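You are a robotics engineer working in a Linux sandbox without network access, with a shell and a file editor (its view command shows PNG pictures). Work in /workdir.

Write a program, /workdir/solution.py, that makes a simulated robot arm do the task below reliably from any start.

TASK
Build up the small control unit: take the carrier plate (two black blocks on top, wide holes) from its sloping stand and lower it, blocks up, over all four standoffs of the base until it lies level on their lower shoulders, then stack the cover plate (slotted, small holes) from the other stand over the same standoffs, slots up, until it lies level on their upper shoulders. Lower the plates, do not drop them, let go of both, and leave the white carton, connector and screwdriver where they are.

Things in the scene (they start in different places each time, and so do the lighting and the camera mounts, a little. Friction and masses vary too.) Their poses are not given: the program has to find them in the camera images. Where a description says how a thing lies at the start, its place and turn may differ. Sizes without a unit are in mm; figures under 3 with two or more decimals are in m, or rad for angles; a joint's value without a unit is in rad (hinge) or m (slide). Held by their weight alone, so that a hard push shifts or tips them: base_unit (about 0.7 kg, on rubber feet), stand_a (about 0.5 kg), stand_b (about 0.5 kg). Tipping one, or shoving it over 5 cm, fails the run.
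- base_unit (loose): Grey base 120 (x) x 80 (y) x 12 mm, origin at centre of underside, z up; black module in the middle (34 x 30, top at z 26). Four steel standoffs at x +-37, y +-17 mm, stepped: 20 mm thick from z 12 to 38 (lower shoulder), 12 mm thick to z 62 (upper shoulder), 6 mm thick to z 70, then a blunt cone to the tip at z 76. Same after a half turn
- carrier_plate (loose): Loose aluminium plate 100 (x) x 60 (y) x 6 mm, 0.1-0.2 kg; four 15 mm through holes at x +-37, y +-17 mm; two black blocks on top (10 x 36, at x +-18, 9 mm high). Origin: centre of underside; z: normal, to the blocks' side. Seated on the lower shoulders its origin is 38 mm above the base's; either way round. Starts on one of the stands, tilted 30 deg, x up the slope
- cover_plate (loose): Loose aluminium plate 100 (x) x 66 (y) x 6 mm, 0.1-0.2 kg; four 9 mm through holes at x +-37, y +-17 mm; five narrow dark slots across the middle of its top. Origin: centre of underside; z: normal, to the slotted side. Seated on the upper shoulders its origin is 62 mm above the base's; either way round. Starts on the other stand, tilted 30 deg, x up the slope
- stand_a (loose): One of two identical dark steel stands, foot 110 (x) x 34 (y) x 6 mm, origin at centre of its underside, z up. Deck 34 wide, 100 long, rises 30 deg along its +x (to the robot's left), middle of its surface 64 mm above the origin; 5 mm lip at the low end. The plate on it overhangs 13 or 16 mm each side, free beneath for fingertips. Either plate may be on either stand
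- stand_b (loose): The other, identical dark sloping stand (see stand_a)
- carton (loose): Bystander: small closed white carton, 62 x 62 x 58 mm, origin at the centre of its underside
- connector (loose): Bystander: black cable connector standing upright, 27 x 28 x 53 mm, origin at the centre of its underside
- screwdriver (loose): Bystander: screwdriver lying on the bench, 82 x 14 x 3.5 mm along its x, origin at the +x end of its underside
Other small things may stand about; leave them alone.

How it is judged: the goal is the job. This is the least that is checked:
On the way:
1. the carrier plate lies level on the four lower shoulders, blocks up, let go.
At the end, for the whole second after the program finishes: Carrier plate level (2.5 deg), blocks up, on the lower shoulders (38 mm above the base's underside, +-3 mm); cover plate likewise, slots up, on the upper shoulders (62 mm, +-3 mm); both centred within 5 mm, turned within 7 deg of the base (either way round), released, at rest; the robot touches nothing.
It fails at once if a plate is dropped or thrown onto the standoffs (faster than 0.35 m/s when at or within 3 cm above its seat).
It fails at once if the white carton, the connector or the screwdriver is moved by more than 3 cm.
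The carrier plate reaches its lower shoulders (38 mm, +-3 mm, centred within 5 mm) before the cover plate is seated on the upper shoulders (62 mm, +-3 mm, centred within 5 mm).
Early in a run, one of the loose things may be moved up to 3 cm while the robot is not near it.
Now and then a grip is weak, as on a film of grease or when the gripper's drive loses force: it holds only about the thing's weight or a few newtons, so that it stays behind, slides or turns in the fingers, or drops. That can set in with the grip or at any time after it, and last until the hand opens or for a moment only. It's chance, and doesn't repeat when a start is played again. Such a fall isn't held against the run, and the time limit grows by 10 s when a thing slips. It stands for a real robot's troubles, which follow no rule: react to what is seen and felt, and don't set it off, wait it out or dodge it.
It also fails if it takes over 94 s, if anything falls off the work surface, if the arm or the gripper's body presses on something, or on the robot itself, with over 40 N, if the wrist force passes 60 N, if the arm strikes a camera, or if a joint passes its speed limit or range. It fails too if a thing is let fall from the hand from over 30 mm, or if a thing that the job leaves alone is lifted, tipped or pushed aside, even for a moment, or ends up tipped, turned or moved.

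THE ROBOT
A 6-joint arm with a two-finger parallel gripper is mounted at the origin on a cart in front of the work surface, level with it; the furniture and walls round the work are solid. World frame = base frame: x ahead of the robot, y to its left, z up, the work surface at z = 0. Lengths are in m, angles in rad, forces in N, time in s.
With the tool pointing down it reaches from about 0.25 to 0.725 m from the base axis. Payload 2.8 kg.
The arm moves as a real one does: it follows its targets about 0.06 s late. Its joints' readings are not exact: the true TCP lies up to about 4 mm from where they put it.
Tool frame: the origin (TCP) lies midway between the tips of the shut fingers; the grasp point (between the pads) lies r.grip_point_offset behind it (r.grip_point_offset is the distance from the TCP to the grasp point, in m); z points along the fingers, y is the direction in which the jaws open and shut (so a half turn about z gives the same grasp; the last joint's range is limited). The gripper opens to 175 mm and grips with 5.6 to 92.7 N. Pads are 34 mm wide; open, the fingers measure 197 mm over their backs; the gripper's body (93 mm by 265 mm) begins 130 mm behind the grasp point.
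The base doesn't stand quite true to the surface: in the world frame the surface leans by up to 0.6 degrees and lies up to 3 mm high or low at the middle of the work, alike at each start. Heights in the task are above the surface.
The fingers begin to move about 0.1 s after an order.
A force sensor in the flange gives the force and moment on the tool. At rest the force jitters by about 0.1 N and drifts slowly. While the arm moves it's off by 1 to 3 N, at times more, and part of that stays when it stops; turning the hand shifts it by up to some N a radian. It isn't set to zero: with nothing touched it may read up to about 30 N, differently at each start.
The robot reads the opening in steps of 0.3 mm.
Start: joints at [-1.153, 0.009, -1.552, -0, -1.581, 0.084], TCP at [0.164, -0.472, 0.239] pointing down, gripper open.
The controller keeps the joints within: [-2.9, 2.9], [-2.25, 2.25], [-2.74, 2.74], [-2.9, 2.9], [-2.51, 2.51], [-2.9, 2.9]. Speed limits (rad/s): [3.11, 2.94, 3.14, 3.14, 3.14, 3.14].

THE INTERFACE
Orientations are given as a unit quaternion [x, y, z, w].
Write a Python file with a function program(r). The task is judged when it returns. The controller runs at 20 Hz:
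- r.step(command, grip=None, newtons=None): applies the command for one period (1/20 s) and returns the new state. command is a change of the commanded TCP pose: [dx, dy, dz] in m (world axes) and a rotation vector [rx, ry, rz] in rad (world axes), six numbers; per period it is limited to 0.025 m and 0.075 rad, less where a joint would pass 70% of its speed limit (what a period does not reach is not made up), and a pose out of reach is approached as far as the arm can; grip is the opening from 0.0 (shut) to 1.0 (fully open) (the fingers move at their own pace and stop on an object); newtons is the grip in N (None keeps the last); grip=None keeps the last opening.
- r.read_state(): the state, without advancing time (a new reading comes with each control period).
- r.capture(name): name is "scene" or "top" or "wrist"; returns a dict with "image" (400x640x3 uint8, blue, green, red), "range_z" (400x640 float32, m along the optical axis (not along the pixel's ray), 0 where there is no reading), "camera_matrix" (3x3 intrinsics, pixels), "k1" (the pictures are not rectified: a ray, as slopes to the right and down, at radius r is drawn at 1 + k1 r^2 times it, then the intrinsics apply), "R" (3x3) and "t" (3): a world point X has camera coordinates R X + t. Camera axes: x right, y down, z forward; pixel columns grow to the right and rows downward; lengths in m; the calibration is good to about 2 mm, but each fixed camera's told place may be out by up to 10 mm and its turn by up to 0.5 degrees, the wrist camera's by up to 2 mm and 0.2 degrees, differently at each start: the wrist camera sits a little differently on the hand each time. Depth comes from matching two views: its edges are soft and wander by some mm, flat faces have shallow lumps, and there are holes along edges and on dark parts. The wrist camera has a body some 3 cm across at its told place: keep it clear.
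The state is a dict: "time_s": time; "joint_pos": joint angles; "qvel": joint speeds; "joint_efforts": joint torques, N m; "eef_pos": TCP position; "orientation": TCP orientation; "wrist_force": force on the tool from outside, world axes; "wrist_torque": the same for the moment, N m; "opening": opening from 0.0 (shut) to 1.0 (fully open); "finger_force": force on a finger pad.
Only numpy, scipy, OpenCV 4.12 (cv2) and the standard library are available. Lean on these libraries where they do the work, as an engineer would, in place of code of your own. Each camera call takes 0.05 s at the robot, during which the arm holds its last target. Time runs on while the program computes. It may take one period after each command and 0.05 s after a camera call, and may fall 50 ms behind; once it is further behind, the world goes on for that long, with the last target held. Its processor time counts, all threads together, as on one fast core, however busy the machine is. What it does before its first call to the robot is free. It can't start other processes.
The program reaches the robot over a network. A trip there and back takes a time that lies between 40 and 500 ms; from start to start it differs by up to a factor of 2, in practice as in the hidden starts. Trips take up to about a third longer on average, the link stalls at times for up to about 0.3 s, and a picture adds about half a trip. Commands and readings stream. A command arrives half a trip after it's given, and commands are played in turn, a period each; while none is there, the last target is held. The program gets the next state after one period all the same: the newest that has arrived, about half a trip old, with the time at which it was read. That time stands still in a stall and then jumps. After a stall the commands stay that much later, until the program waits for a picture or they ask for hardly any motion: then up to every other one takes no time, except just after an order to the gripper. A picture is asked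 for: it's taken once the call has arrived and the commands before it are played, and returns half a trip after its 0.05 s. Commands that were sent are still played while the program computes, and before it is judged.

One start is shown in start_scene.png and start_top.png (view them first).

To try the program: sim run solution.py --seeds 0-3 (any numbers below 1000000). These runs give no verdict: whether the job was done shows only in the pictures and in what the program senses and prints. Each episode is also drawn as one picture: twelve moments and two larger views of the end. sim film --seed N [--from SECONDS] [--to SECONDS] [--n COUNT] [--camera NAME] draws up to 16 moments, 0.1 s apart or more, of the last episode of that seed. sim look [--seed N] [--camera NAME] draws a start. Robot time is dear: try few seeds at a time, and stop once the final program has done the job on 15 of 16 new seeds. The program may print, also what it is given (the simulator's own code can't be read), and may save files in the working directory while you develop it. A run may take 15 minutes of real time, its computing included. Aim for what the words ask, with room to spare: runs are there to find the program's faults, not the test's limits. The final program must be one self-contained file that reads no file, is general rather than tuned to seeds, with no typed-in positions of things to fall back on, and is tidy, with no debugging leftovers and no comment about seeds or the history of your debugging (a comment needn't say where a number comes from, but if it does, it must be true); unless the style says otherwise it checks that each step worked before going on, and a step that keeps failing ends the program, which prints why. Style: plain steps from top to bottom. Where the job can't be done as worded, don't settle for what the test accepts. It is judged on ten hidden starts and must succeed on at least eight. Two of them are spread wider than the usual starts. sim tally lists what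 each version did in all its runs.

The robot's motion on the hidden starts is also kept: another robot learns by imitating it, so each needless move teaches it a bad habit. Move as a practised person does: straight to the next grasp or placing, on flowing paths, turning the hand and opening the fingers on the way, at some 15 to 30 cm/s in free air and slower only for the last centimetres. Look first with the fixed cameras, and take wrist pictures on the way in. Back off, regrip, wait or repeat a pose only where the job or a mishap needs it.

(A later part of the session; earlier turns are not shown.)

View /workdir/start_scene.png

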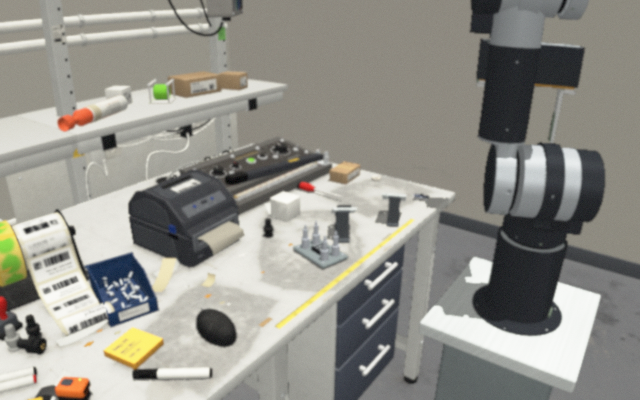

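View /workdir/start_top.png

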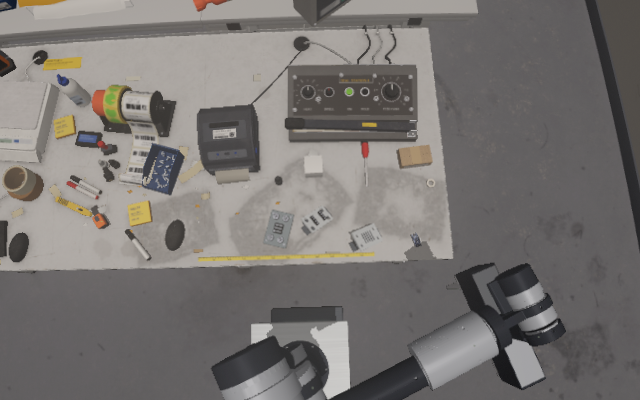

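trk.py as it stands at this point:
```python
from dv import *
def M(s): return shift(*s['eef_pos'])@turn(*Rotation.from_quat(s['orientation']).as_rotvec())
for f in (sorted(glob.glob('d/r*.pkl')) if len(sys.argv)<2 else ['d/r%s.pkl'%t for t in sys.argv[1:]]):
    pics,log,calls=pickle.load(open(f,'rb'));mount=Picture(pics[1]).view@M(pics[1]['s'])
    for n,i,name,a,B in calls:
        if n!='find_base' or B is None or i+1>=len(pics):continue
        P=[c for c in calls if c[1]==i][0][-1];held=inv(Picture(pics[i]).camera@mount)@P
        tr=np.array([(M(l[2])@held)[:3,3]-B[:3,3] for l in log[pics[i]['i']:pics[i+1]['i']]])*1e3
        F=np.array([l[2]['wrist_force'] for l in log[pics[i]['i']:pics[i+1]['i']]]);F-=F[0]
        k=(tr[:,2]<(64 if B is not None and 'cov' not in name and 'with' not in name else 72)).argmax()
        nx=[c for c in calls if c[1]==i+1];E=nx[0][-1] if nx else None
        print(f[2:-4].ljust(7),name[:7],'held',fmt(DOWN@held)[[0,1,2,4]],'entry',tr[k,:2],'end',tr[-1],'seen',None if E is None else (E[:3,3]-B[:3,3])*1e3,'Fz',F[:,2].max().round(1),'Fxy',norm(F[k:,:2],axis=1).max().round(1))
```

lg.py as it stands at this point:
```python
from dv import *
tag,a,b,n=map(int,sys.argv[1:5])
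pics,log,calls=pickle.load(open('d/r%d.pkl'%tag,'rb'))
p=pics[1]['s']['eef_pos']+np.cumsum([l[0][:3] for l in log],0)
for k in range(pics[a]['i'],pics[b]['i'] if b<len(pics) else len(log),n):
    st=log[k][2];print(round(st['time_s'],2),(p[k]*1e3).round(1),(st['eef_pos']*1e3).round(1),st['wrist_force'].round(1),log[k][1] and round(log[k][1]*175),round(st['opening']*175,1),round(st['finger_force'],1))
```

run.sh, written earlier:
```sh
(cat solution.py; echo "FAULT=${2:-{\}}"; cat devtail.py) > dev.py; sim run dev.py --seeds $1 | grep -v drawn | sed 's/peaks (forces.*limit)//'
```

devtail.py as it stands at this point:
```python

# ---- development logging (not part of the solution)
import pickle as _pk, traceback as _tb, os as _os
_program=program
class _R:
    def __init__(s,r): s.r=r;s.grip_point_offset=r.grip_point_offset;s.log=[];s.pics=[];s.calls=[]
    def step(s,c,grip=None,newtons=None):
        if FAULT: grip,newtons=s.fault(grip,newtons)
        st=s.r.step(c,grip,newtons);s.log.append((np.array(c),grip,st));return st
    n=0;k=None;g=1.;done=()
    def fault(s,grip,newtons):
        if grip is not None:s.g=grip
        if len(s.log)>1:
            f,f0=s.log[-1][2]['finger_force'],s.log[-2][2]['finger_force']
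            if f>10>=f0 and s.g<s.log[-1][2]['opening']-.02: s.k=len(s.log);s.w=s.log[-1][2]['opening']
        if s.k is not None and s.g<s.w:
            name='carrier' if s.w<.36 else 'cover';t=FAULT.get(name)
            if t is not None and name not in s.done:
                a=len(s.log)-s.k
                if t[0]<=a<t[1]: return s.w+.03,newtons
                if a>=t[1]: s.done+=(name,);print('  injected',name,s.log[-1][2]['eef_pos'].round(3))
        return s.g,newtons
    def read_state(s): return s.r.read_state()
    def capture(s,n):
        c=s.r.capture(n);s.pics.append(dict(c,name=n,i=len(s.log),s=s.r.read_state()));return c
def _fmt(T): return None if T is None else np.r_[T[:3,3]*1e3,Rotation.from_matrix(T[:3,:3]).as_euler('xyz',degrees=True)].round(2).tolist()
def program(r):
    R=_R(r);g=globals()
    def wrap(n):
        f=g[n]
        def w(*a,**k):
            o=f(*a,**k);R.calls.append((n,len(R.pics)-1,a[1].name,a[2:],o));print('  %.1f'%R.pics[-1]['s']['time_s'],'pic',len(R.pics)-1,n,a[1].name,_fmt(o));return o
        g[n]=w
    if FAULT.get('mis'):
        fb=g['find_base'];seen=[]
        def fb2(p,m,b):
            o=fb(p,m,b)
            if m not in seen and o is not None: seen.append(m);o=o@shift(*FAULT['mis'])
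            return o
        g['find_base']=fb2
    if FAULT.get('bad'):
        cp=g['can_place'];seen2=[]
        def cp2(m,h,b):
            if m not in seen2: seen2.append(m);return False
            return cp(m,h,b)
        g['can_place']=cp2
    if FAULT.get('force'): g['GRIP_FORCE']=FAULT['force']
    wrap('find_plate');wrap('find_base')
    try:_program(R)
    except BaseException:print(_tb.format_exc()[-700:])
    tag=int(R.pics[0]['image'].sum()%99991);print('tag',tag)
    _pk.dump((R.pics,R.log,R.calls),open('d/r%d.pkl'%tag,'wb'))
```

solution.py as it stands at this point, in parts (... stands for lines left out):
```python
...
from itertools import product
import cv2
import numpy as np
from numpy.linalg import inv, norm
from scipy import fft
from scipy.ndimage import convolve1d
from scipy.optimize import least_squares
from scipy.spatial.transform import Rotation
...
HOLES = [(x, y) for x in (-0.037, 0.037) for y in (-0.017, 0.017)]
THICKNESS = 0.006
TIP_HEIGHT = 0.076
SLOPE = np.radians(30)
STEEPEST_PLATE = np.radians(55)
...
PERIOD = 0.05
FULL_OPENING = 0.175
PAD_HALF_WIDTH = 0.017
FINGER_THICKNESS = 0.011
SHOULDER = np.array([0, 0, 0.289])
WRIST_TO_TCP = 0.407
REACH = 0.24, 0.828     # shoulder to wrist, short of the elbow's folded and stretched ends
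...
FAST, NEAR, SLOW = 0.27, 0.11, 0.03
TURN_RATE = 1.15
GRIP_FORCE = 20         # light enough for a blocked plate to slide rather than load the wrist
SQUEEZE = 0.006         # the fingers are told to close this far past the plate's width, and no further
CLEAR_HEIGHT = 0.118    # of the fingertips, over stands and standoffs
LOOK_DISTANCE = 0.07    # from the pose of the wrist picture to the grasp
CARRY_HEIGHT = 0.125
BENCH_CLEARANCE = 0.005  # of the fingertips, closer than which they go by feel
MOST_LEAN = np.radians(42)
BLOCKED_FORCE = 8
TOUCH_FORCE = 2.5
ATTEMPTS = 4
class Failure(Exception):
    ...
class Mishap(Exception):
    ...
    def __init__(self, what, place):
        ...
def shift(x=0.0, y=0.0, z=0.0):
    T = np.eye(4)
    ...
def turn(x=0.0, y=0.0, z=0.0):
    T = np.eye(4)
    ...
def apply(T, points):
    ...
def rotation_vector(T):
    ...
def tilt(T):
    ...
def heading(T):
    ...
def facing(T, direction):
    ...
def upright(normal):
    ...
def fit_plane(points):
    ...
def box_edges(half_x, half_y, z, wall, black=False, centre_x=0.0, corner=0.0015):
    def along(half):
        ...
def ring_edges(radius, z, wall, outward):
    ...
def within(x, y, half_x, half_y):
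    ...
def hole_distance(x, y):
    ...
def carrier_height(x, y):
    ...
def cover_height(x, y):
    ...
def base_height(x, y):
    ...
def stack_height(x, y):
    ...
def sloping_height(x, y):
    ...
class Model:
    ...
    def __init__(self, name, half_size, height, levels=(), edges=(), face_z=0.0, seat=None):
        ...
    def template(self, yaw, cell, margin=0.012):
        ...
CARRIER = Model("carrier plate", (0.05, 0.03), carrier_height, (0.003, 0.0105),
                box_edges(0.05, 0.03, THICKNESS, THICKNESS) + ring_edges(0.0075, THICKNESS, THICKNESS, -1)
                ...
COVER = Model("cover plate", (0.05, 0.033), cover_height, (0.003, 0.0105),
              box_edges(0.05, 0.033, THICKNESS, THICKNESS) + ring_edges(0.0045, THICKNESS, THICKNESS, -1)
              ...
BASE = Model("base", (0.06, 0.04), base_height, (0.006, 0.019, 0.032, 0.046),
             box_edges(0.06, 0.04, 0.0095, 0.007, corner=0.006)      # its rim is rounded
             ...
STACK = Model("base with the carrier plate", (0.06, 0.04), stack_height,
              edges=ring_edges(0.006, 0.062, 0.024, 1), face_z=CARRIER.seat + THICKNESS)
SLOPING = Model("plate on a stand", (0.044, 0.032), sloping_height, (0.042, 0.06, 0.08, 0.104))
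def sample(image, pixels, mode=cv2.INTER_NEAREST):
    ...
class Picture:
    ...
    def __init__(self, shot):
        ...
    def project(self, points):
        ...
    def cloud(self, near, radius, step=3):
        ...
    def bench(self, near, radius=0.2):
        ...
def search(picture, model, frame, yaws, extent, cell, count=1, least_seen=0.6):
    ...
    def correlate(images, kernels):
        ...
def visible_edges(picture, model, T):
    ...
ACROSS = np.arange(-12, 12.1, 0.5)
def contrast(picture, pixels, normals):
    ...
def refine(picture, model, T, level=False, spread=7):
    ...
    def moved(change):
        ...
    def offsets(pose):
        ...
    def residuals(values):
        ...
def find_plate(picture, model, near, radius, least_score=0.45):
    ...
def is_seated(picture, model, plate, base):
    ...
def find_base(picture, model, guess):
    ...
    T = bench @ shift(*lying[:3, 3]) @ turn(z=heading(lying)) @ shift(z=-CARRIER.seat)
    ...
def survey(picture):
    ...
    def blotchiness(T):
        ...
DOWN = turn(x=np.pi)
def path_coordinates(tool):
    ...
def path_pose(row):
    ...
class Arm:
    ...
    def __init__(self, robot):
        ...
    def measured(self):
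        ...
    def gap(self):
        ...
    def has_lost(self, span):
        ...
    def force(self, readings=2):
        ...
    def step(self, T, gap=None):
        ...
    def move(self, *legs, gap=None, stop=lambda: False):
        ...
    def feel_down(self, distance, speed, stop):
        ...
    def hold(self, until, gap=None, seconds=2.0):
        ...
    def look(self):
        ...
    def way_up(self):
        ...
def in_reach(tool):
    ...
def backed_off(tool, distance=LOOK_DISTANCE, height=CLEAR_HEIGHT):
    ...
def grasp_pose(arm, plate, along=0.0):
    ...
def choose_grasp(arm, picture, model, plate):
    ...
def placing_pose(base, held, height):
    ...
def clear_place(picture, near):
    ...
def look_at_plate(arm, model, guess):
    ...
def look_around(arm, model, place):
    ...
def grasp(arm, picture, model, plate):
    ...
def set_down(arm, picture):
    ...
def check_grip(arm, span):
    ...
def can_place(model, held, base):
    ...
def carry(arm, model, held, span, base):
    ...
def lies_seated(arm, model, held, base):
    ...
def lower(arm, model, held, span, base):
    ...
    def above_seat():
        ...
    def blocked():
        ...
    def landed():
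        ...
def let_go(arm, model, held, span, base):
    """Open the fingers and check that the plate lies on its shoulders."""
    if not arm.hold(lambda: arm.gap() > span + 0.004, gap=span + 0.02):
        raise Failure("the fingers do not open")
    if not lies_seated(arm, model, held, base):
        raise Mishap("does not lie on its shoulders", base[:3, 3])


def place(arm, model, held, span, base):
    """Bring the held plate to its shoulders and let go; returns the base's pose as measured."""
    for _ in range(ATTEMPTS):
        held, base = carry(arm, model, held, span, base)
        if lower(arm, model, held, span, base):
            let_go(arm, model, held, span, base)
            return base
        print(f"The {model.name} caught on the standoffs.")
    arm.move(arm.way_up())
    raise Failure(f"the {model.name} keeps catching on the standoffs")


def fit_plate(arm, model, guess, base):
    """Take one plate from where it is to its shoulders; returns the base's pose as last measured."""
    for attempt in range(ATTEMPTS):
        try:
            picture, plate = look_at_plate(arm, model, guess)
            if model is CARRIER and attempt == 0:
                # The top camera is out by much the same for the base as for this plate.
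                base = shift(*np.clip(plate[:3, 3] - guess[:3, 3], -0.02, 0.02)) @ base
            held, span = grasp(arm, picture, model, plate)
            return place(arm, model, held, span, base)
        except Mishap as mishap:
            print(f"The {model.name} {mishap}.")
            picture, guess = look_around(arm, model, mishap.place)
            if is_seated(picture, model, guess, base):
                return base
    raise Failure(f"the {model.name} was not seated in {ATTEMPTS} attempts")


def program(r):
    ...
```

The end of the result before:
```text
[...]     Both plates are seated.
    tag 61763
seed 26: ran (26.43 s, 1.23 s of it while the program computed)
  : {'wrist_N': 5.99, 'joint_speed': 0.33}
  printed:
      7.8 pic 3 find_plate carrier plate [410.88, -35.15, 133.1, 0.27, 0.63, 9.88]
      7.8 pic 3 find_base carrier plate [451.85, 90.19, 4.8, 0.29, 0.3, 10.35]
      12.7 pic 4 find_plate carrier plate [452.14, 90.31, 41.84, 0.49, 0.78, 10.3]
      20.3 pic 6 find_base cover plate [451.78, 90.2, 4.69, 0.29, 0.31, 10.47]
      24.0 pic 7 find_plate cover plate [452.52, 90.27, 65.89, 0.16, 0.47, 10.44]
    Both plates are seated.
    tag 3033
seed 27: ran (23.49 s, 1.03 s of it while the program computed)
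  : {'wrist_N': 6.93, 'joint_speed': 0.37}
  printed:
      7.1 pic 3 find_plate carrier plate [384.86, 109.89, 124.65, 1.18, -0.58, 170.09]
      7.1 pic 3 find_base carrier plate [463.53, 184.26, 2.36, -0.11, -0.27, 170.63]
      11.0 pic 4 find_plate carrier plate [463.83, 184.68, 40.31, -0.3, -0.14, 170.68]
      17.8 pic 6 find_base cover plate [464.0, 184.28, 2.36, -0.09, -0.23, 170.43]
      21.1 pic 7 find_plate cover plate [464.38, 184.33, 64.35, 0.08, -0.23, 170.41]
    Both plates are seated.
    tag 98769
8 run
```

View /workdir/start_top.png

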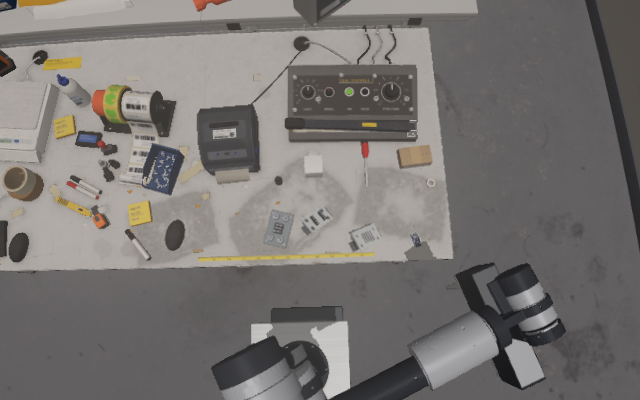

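```bash
cd /workdir; python3 trk.py 50477 96730 82843 76739 7529 61763 3033 98769; python3 lg.py 50477 5 6 3 | sed -n 7,18p
python3 - <<'E'
s=open('solution.py').read()
s=s.replace("def place(arm","def seat_plate(arm").replace("return place(arm","return seat_plate(arm")
open('solution.py','w').write(s)
d=open('devtail.py').read()
d=d.replace("    wrap('find_plate')","""    if FAULT.get('off'):
        cg=g['choose_grasp'];seen3=[]
        def cg2(a,p,m,P):
            o=cg(a,p,m,P);g['GRIP_FORCE']=20
            if m in seen3: return o
            seen3.append(m);g['GRIP_FORCE']=5.6
            return (grasp_pose(a,P,FAULT['off'][m is COVER]),)+o[1:]
        g['choose_grasp']=cg2
    wrap('find_plate')""")
open('devtail.py','w').write(d)
E
bash run.sh 28 "{'off':(-0.028,0.022)}"; bash run.sh 26 "{'mis':(0.004,0.011)}"
```

```text
r50477  carrier held [-1.04 -0.21  7.32 15.76] entry [ 0.22 -0.28] end [ 0.23  0.12 37.67] seen [ 0.39  0.11 37.67] Fz 4.5 Fxy 1.3
r50477  cover p held [-0.48 -0.17  8.81 15.16] entry [ 0.67 -0.4 ] end [ 0.63 -0.1  61.46] seen [ 0.58 -0.1  61.73] Fz 7.4 Fxy 1.6
r96730  carrier held [ -0.79  -0.48   7.74 -14.93] entry [0.09 0.01] end [ 0.15  0.05 37.25] seen [ 0.32  0.09 37.57] Fz 6.7 Fxy 1.6
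r96730  cover p held [ -0.79  -0.5    8.39 -15.34] entry [0.41 0.21] end [ 0.3   0.22 61.12] seen [ 0.46  0.25 61.59] Fz 5.8 Fxy 0.8
r82843  carrier held [-1.07 -0.52  7.64 15.37] entry [-0.   -0.16] end [ 0.14 -0.08 37.28] seen [ 0.26 -0.02 37.45] Fz 6.0 Fxy 1.3
r82843  cover p held [-1.05 -0.54  8.54 15.05] entry [0.36 0.07] end [ 0.43  0.04 61.5 ] seen [ 0.55  0.06 61.82] Fz 7.7 Fxy 1.6
r76739  carrier held [  0.81  -0.4    6.02 -14.81] entry [ 0.09 -0.16] end [ 0.23 -0.02 37.93] seen [ 0.52 -0.09 38.43] Fz 6.3 Fxy 1.6
r76739  cover p held [ -0.42  -0.4    9.   -15.07] entry [ 0.41 -0.22] end [ 0.28 -0.2  61.55] seen [ 0.43 -0.16 62.18] Fz 6.0 Fxy 1.5
r7529   carrier held [-1.12  1.35  7.68 15.23] entry [ 0.14 -0.12] end [ 0.14  0.12 37.08] seen [ 0.11  0.17 37.88] Fz 5.3 Fxy 1.3
r7529   cover p held [-1.03  1.46  8.57 15.21] entry [ 0.33 -0.04] end [ 0.31  0.14 61.14] seen [ 0.55  0.09 61.65] Fz 7.9 Fxy 2.3
r61763  carrier held [ -1.15   1.2    7.38 -15.16] entry [-0.05 -0.31] end [-0.17 -0.11 36.24] seen [ 0.23 -0.   36.89] Fz 6.0 Fxy 1.1
r61763  cover p held [ -0.85   1.23   8.52 -15.04] entry [ 0.18 -0.15] end [-0.04 -0.24 60.26] seen [ 0.13 -0.26 61.01] Fz 3.0 Fxy 1.3
r3033   carrier held [-0.95  0.32  7.56 15.42] entry [ 0.24 -0.19] end [ 0.07 -0.04 36.6 ] seen [ 0.3   0.12 37.04] Fz 7.8 Fxy 2.2
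r3033   cover p held [-0.88  0.36  8.34 15.18] entry [ 0.72 -0.21] end [ 0.6   0.05 60.8 ] seen [ 0.73  0.07 61.2 ] Fz 5.8 Fxy 1.3
r98769  carrier held [ -1.11  -1.68   7.57 -15.12] entry [0.13 0.16] end [ 0.19  0.28 37.69] seen [ 0.3   0.42 37.95] Fz 3.8 Fxy 0.9
r98769  cover p held [ -0.53  -1.56   8.71 -15.07] entry [ 0.17 -0.08] end [ 0.24  0.03 61.5 ] seen [ 0.38  0.05 61.99] Fz 9.3 Fxy 1.6
15.2 [ 444.1 -262.8   65.3] [ 442.5 -270.1   86.5] [ 7.6 -1.8  2.6] None 86.1 0.0
15.34 [ 444.2 -261.4   60. ] [ 444.1 -265.8   73.8] [ 7.7 -1.6  3.5] None 86.1 0.0
15.49 [ 444.3 -261.2   59.1] [ 444.1 -262.5   63.3] [ 7.6 -1.1  2.2] None 86.1 0.0
15.62 [ 444.3 -261.2   59.1] [ 444.3 -261.6   60.2] [ 7.  -1.8  1.9] 60 86.1 0.0
15.8 [ 444.3 -261.2   59.1] [ 444.5 -261.7   60. ] [ 7.5 -1.7  2.6] 60 86.1 0.0
15.93 [ 444.3 -261.2   59.1] [ 444.5 -261.7   60. ] [ 7.4 -1.7  2.5] 60 70.3 0.0
16.1 [ 444.3 -261.2   59.2] [ 444.5 -261.7   60. ] [ 7.8 -2.1  4.2] None 66.0 20.0
16.24 [ 444.3 -261.2   63.7] [ 444.5 -261.6   59.9] [ 8.1 -1.7  3.3] None 66.0 7.8
16.4 [ 444.2 -260.9   80.9] [ 444.5 -261.6   59.8] [ 8.  -2.1  3. ] None 66.0 7.6
16.52 [ 443.6 -255.4  103.7] [ 442.5 -259.9   63.7] [ 7.3 -2.4 -0.3] None 66.0 7.6
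16.68 [ 441.5 -236.1  115.6] [ 443.8 -259.5   86.2] [ 8.4 -1.9  1. ] None 62.5 0.0
16.85 [ 439.2 -214.2  118.6] [ 445.8 -250.1  113.4] [ 8.4 -5.3  3. ] None 59.9 0.0
seed 28: ran (40.82 s, 1.81 s of it while the program computed)
  : {'wrist_N': 9.79, 'joint_speed': 0.4}
  printed:
      3.3 pic 2 find_plate carrier plate [598.13, -284.14, 66.94, 0.21, -29.98, 115.09]
      8.1 pic 3 find_plate carrier plate [354.19, 194.19, 130.61, -0.01, -0.03, 160.0]
      8.1 pic 3 find_base carrier plate [418.27, 299.06, 4.05, -0.13, -0.31, 155.48]
      13.0 pic 4 find_plate carrier plate [418.59, 299.33, 41.21, -0.29, -0.23, 155.49]
      16.0 pic 5 find_plate cover plate [558.17, -89.67, 66.66, 0.04, -30.21, 128.63]
      20.6 pic 6 find_plate cover plate None
    The cover plate sits badly in the fingers.
      26.9 pic 7 find_plate cover plate [423.01, 145.66, 3.54, -0.27, 0.13, 154.06]
      28.2 pic 8 find_plate cover plate [422.67, 145.45, 3.39, 0.2, 0.08, 153.99]
      34.7 pic 9 find_plate cover plate [337.15, 213.8, 129.36, -0.05, -0.31, 155.45]
      34.7 pic 9 find_plate carrier plate [419.18, 299.06, 41.75, -0.11, 0.61, 155.21]
      34.7 pic 9 find_base cover plate [418.71, 298.83, 3.92, -0.05, -0.22, 155.4]
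      38.4 pic 10 find_plate cover plate [418.21, 298.38, 65.51, -0.03, -0.23, 155.31]
    Both plates are seated.
    tag 2374
1 run
seed 26: ran (43.12 s, 1.98 s of it while the program computed)
  : {'wrist_N': 38.09, 'joint_speed': 0.38}
  printed:
      3.2 pic 2 find_plate carrier plate [554.07, -119.34, 68.66, 0.25, -30.23, 86.8]
    The carrier plate slipped from the fingers.
      6.6 pic 3 find_plate carrier plate [552.59, -118.68, 67.99, 0.02, -30.03, 86.54]
      7.7 pic 4 find_plate carrier plate [553.09, -119.1, 68.74, 0.21, -29.83, 86.44]
      12.2 pic 5 find_plate carrier plate [411.4, -35.87, 132.99, 0.24, 0.52, 9.97]
      12.2 pic 5 find_base carrier plate [453.93, 101.82, 4.87, 0.29, 0.29, 10.33]
    The carrier plate caught on the standoffs.
      15.7 pic 6 find_plate carrier plate [435.94, -16.54, 129.96, -0.96, 0.73, 10.31]
      15.7 pic 6 find_base carrier plate [451.87, 90.63, 4.81, 0.3, 0.32, 10.39]
      20.5 pic 7 find_plate carrier plate [452.25, 90.6, 41.78, 0.92, 0.53, 10.19]
      23.9 pic 8 find_plate cover plate [402.42, -456.02, 70.47, 0.24, -30.07, 102.81]
    The cover plate slipped from the fingers.
      27.7 pic 9 find_plate cover plate [401.56, -455.53, 69.81, 0.07, -30.2, 102.73]
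      28.9 pic 10 find_plate cover plate [402.16, -455.82, 70.49, 0.2, -30.23, 102.57]
      33.5 pic 11 find_plate cover plate [433.91, -24.81, 131.93, 0.01, -0.05, 10.55]
      33.5 pic 11 find_plate carrier plate [453.08, 90.13, 42.72, 0.72, 0.89, 10.35]
      33.5 pic 11 find_base cover plate [453.88, 101.84, 4.76, 0.29, 0.31, 10.3]
    The cover plate caught on the standoffs.
      37.0 pic 12 find_plate cover plate [435.37, -16.13, 130.13, -0.29, 0.73, 10.18]
      37.0 pic 12 find_plate carrier plate [452.81, 90.56, 42.58, 0.65, 0.54, 10.21]
      37.0 pic 12 find_base cover plate [451.59, 90.57, 4.65, 0.3, 0.31, 10.57]
      40.8 pic 13 find_plate cover plate [452.36, 90.55, 65.81, 0.14, 0.53, 10.47]
    Both plates are seated.
    tag 3033
1 run
```

```bash
cd /workdir; sim run solution.py --seeds 100-107 | sed 's/peaks (forces.*limit)//'
```

```text
seed 100: ran (25.27 s, 1.03 s of it while the program computed)
  : {'wrist_N': 6.43, 'joint_speed': 0.39}
  printed:
    Both plates are seated.
seed 101: ran (24.12 s, 0.82 s of it while the program computed)
  : {'wrist_N': 4.86, 'joint_speed': 0.34}
  printed:
    Both plates are seated.
seed 102: ran (24.3 s, 0.99 s of it while the program computed)
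  : {'wrist_N': 6.01, 'joint_speed': 0.4}
  printed:
    Both plates are seated.
seed 103: ran (26.02 s, 1.12 s of it while the program computed)
  : {'wrist_N': 6.26, 'joint_speed': 0.32}
  printed:
    Both plates are seated.
seed 104: ran (24.42 s, 0.75 s of it while the program computed)
  : {'wrist_N': 6.87, 'joint_speed': 0.37}
  printed:
    Both plates are seated.
seed 105: ran (24.64 s, 0.88 s of it while the program computed)
  : {'wrist_N': 4.67, 'joint_speed': 0.28}
  printed:
    Both plates are seated.
seed 106: ran (25.63 s, 0.95 s of it while the program computed)
  : {'wrist_N': 4.03, 'joint_speed': 0.31}
  printed:
    Both plates are seated.
seed 107: ran (23.37 s, 0.79 s of it while the program computed)
  : {'wrist_N': 6.68, 'joint_speed': 0.28}
  printed:
    Both plates are seated.
seed 100 drawn, picture: /workdir/pics/film_49_100.png
seed 101 drawn, picture: /workdir/pics/film_49_101.png
seed 102 drawn, picture: /workdir/pics/film_49_102.png
seed 103 drawn, picture: /workdir/pics/film_49_103.png
seed 104 drawn, picture: /workdir/pics/film_49_104.png
seed 105 drawn, picture: /workdir/pics/film_49_105.png
seed 106 drawn, picture: /workdir/pics/film_49_106.png
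seed 107 drawn, picture: /workdir/pics/film_49_107.png
8 run
```

```bash
cd /workdir; sim run solution.py --seeds 108-115 | sed 's/peaks (forces.*limit)//' | grep -v drawn
python3 - <<'E'
import cv2,glob,numpy as np
for n,r in(('a',range(100,108)),('b',range(108,116))):
    ims=[]
    for s in r:
        im=cv2.imread(sorted(glob.glob('pics/film_*_%d.png'%s))[-1])[675:]
        x=np.hstack([im[60:400,150:450],im[100:320,720:1080].repeat(1,0)[:0].reshape(0,0,3) if 0 else cv2.resize(im[110:310,740:1070],(561,340))])
        cv2.putText(x,str(s),(5,25),0,.8,(0,255,255),2);ims.append(x)
    cv2.imwrite('pics/%s.png'%n,np.vstack([np.hstack(ims[i:i+2]) for i in range(0,8,2)]))
E
sim tally
```

View /workdir/pics/a.png

View /workdir/pics/b.png

```text
seed 108: ran (24.03 s, 1.54 s of it while the program computed)
  : {'wrist_N': 5.1, 'joint_speed': 0.34}
  printed:
    Both plates are seated.
seed 109: ran (25.52 s, 0.89 s of it while the program computed)
  : {'wrist_N': 5.78, 'joint_speed': 0.47}
  printed:
    Both plates are seated.
seed 110: ran (24.49 s, 1.21 s of it while the program computed)
  : {'wrist_N': 5.39, 'joint_speed': 0.4}
  printed:
    Both plates are seated.
seed 111: ran (24.66 s, 1.32 s of it while the program computed)
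  : {'wrist_N': 5.2, 'joint_speed': 0.45}
  printed:
    Both plates are seated.
seed 112: ran (27.04 s, 0.95 s of it while the program computed)
  : {'wrist_N': 6.48, 'joint_speed': 0.45}
  printed:
    Both plates are seated.
seed 113: ran (23.95 s, 0.9 s of it while the program computed)
  : {'wrist_N': 6.98, 'joint_speed': 0.28}
  printed:
    Both plates are seated.
seed 114: ran (25.66 s, 0.88 s of it while the program computed)
  : {'wrist_N': 6.69, 'joint_speed': 0.31}
  printed:
    Both plates are seated.
seed 115: ran (25.86 s, 0.89 s of it while the program computed)
  : {'wrist_N': 5.29, 'joint_speed': 0.32}
  printed:
    Both plates are seated.
8 run
versions 1-3: 9 runs
version 4, dev.py: 6 runs, on seeds 1-6; peak wrist force 37 N, highest fall 90 mm, largest shift of a thing to be left alone 0 mm
version 5, dev.py: 6 runs, on seeds 3-8; peak wrist force 8 N, highest fall 0 mm, largest shift of a thing to be left alone 0 mm
version 6, dev.py: 2 runs, on seeds 9-10; peak wrist force 14 N, highest fall 68 mm, largest shift of a thing to be left alone 0 mm
version 7, dev.py: 2 runs, on seeds 11-12; peak wrist force 63 N, highest fall 98 mm, largest shift of a thing to be left alone 0 mm
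version 8, dev.py: 1 runs, on seeds 6; peak wrist force 30 N, highest fall 0 mm, largest shift of a thing to be left alone 0 mm
version 9, dev.py: 1 runs, on seeds 13; peak wrist force 10 N, highest fall 5 mm, largest shift of a thing to be left alone 0 mm
version 10, dev.py: 2 runs, on seeds 14-15; peak wrist force 62 N, highest fall 51 mm, largest shift of a thing to be left alone 3 mm
version 11, dev.py: 2 runs, on seeds 14-15; peak wrist force 46 N, highest fall 23 mm, largest shift of a thing to be left alone 4 mm
version 12, dev.py: 8 runs, on seeds 20-27; peak wrist force 7 N, highest fall 0 mm, largest shift of a thing to be left alone 0 mm
version 13, dev.py: 1 runs, on seeds 28; peak wrist force 10 N, highest fall 5 mm, largest shift of a thing to be left alone 0 mm
version 14, dev.py: 1 runs, on seeds 26; peak wrist force 38 N, highest fall 0 mm, largest shift of a thing to be left alone 0 mm
version 15, solution.py as it stands: 16 runs, on seeds 100-115; peak wrist force 7 N, highest fall 0 mm, largest shift of a thing to be left alone 0 mm
```

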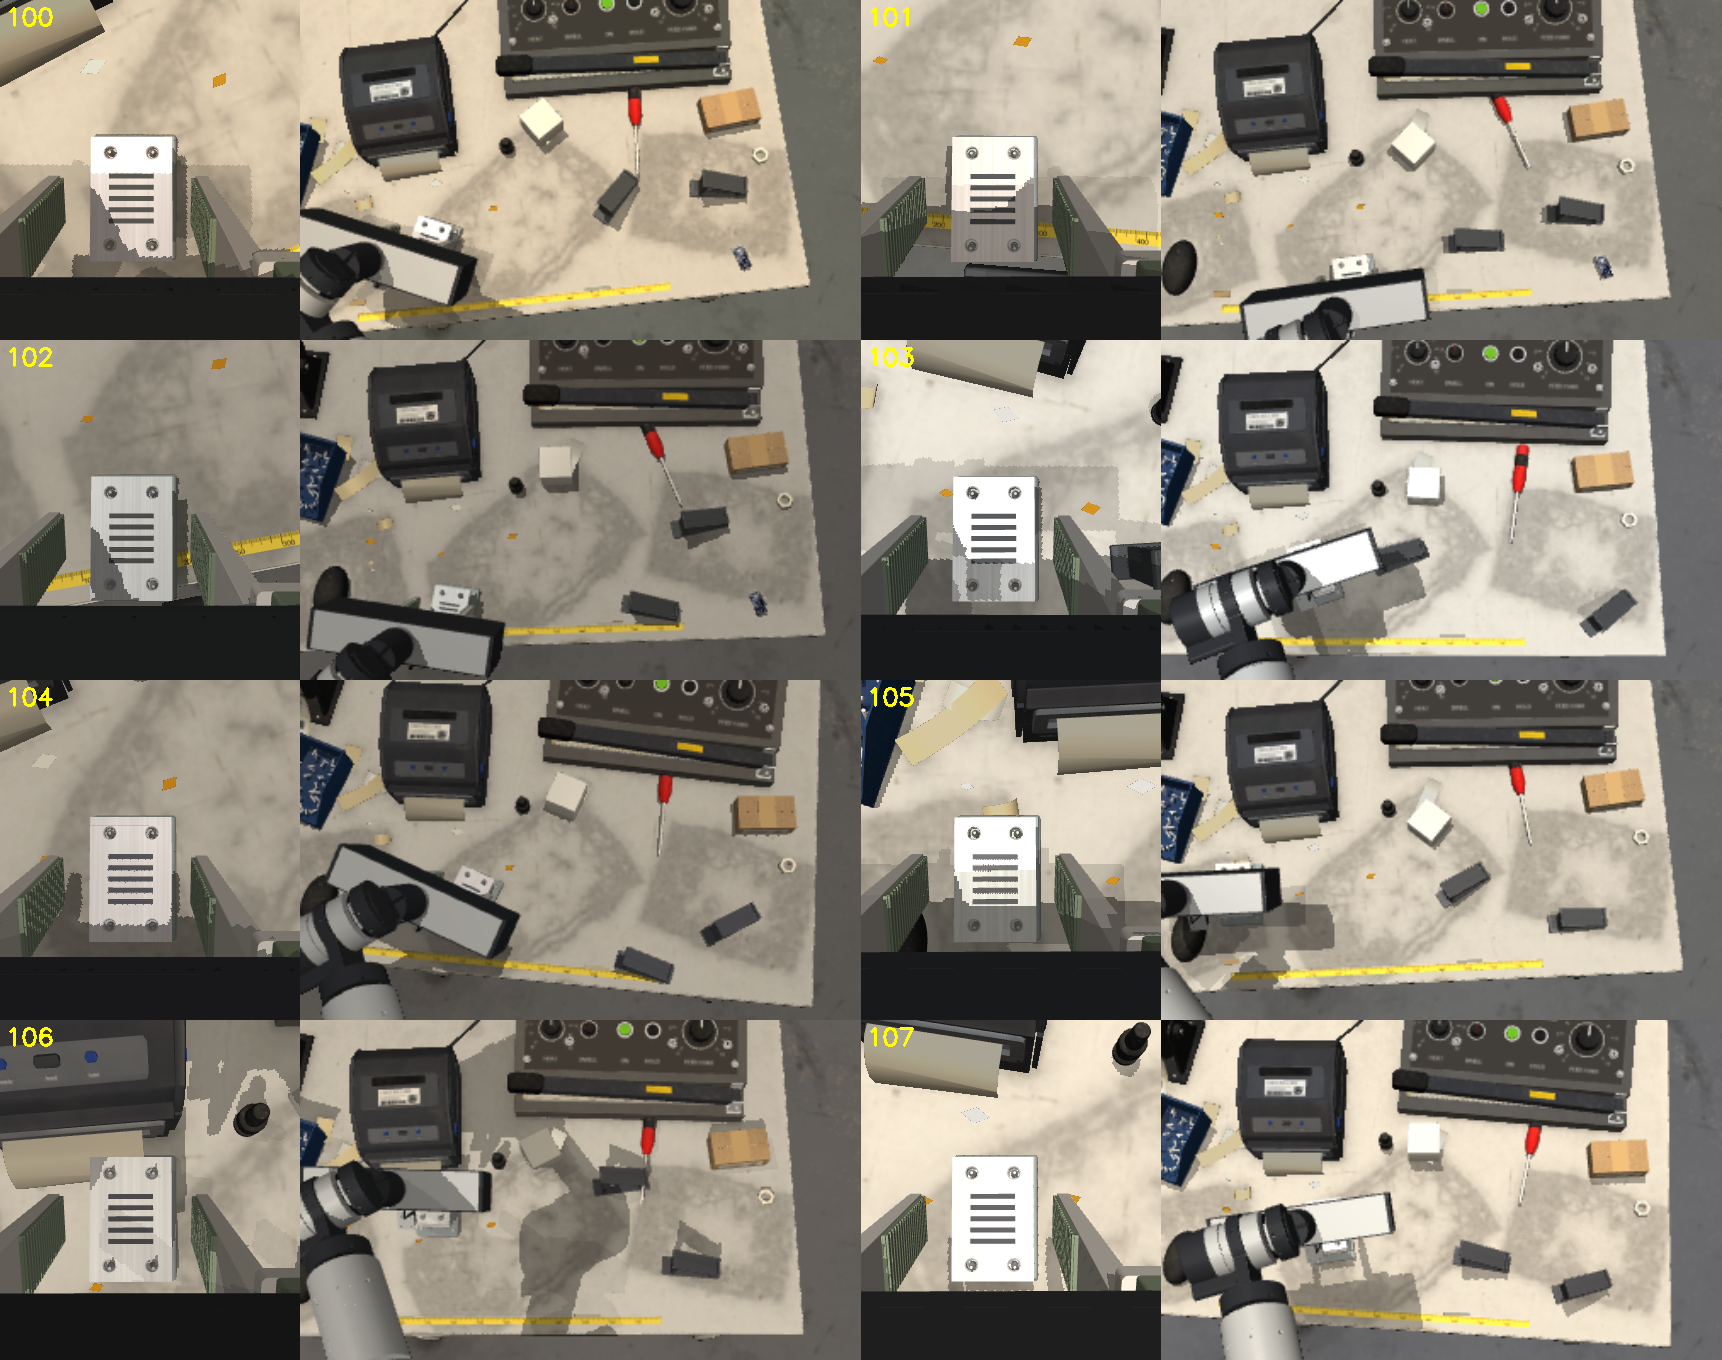

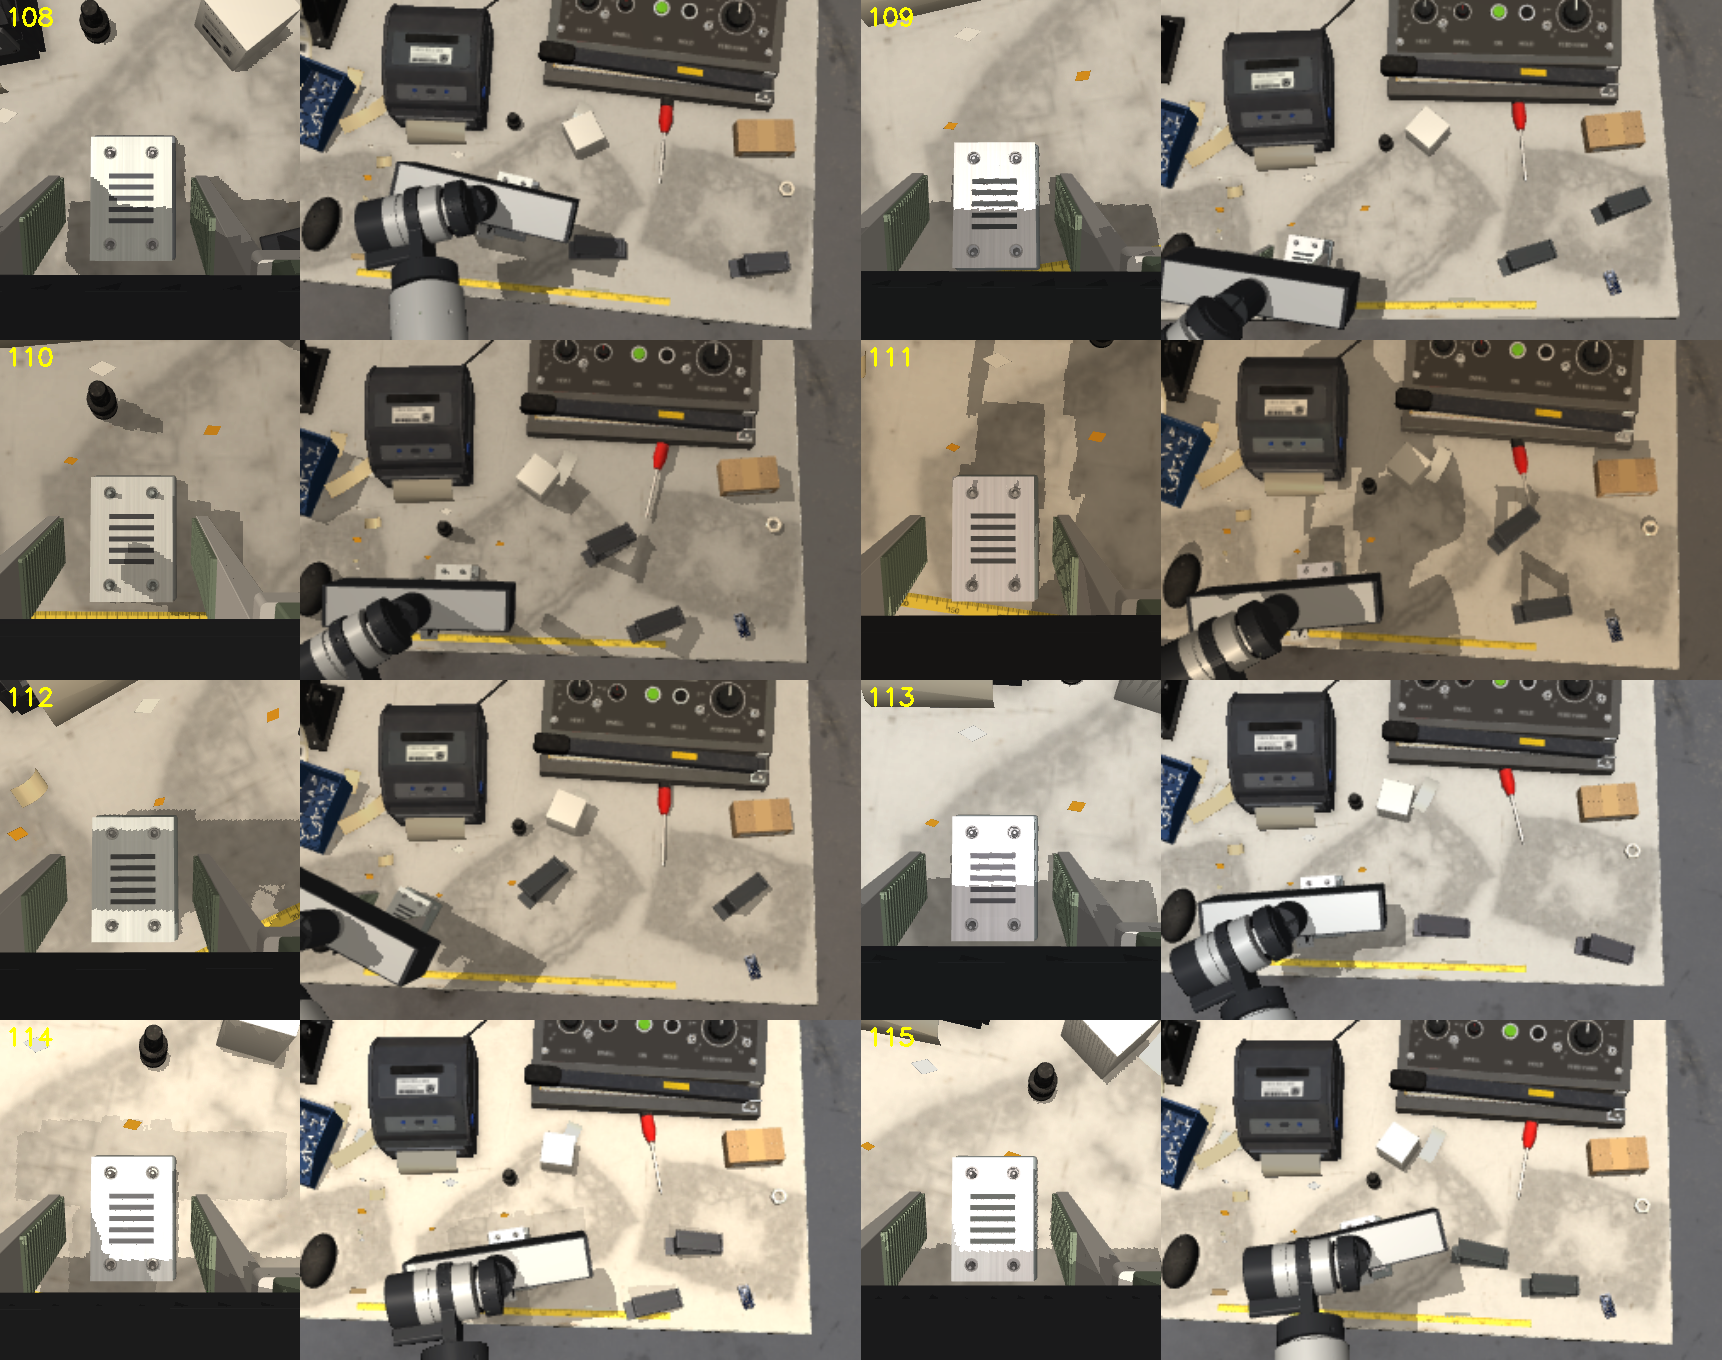

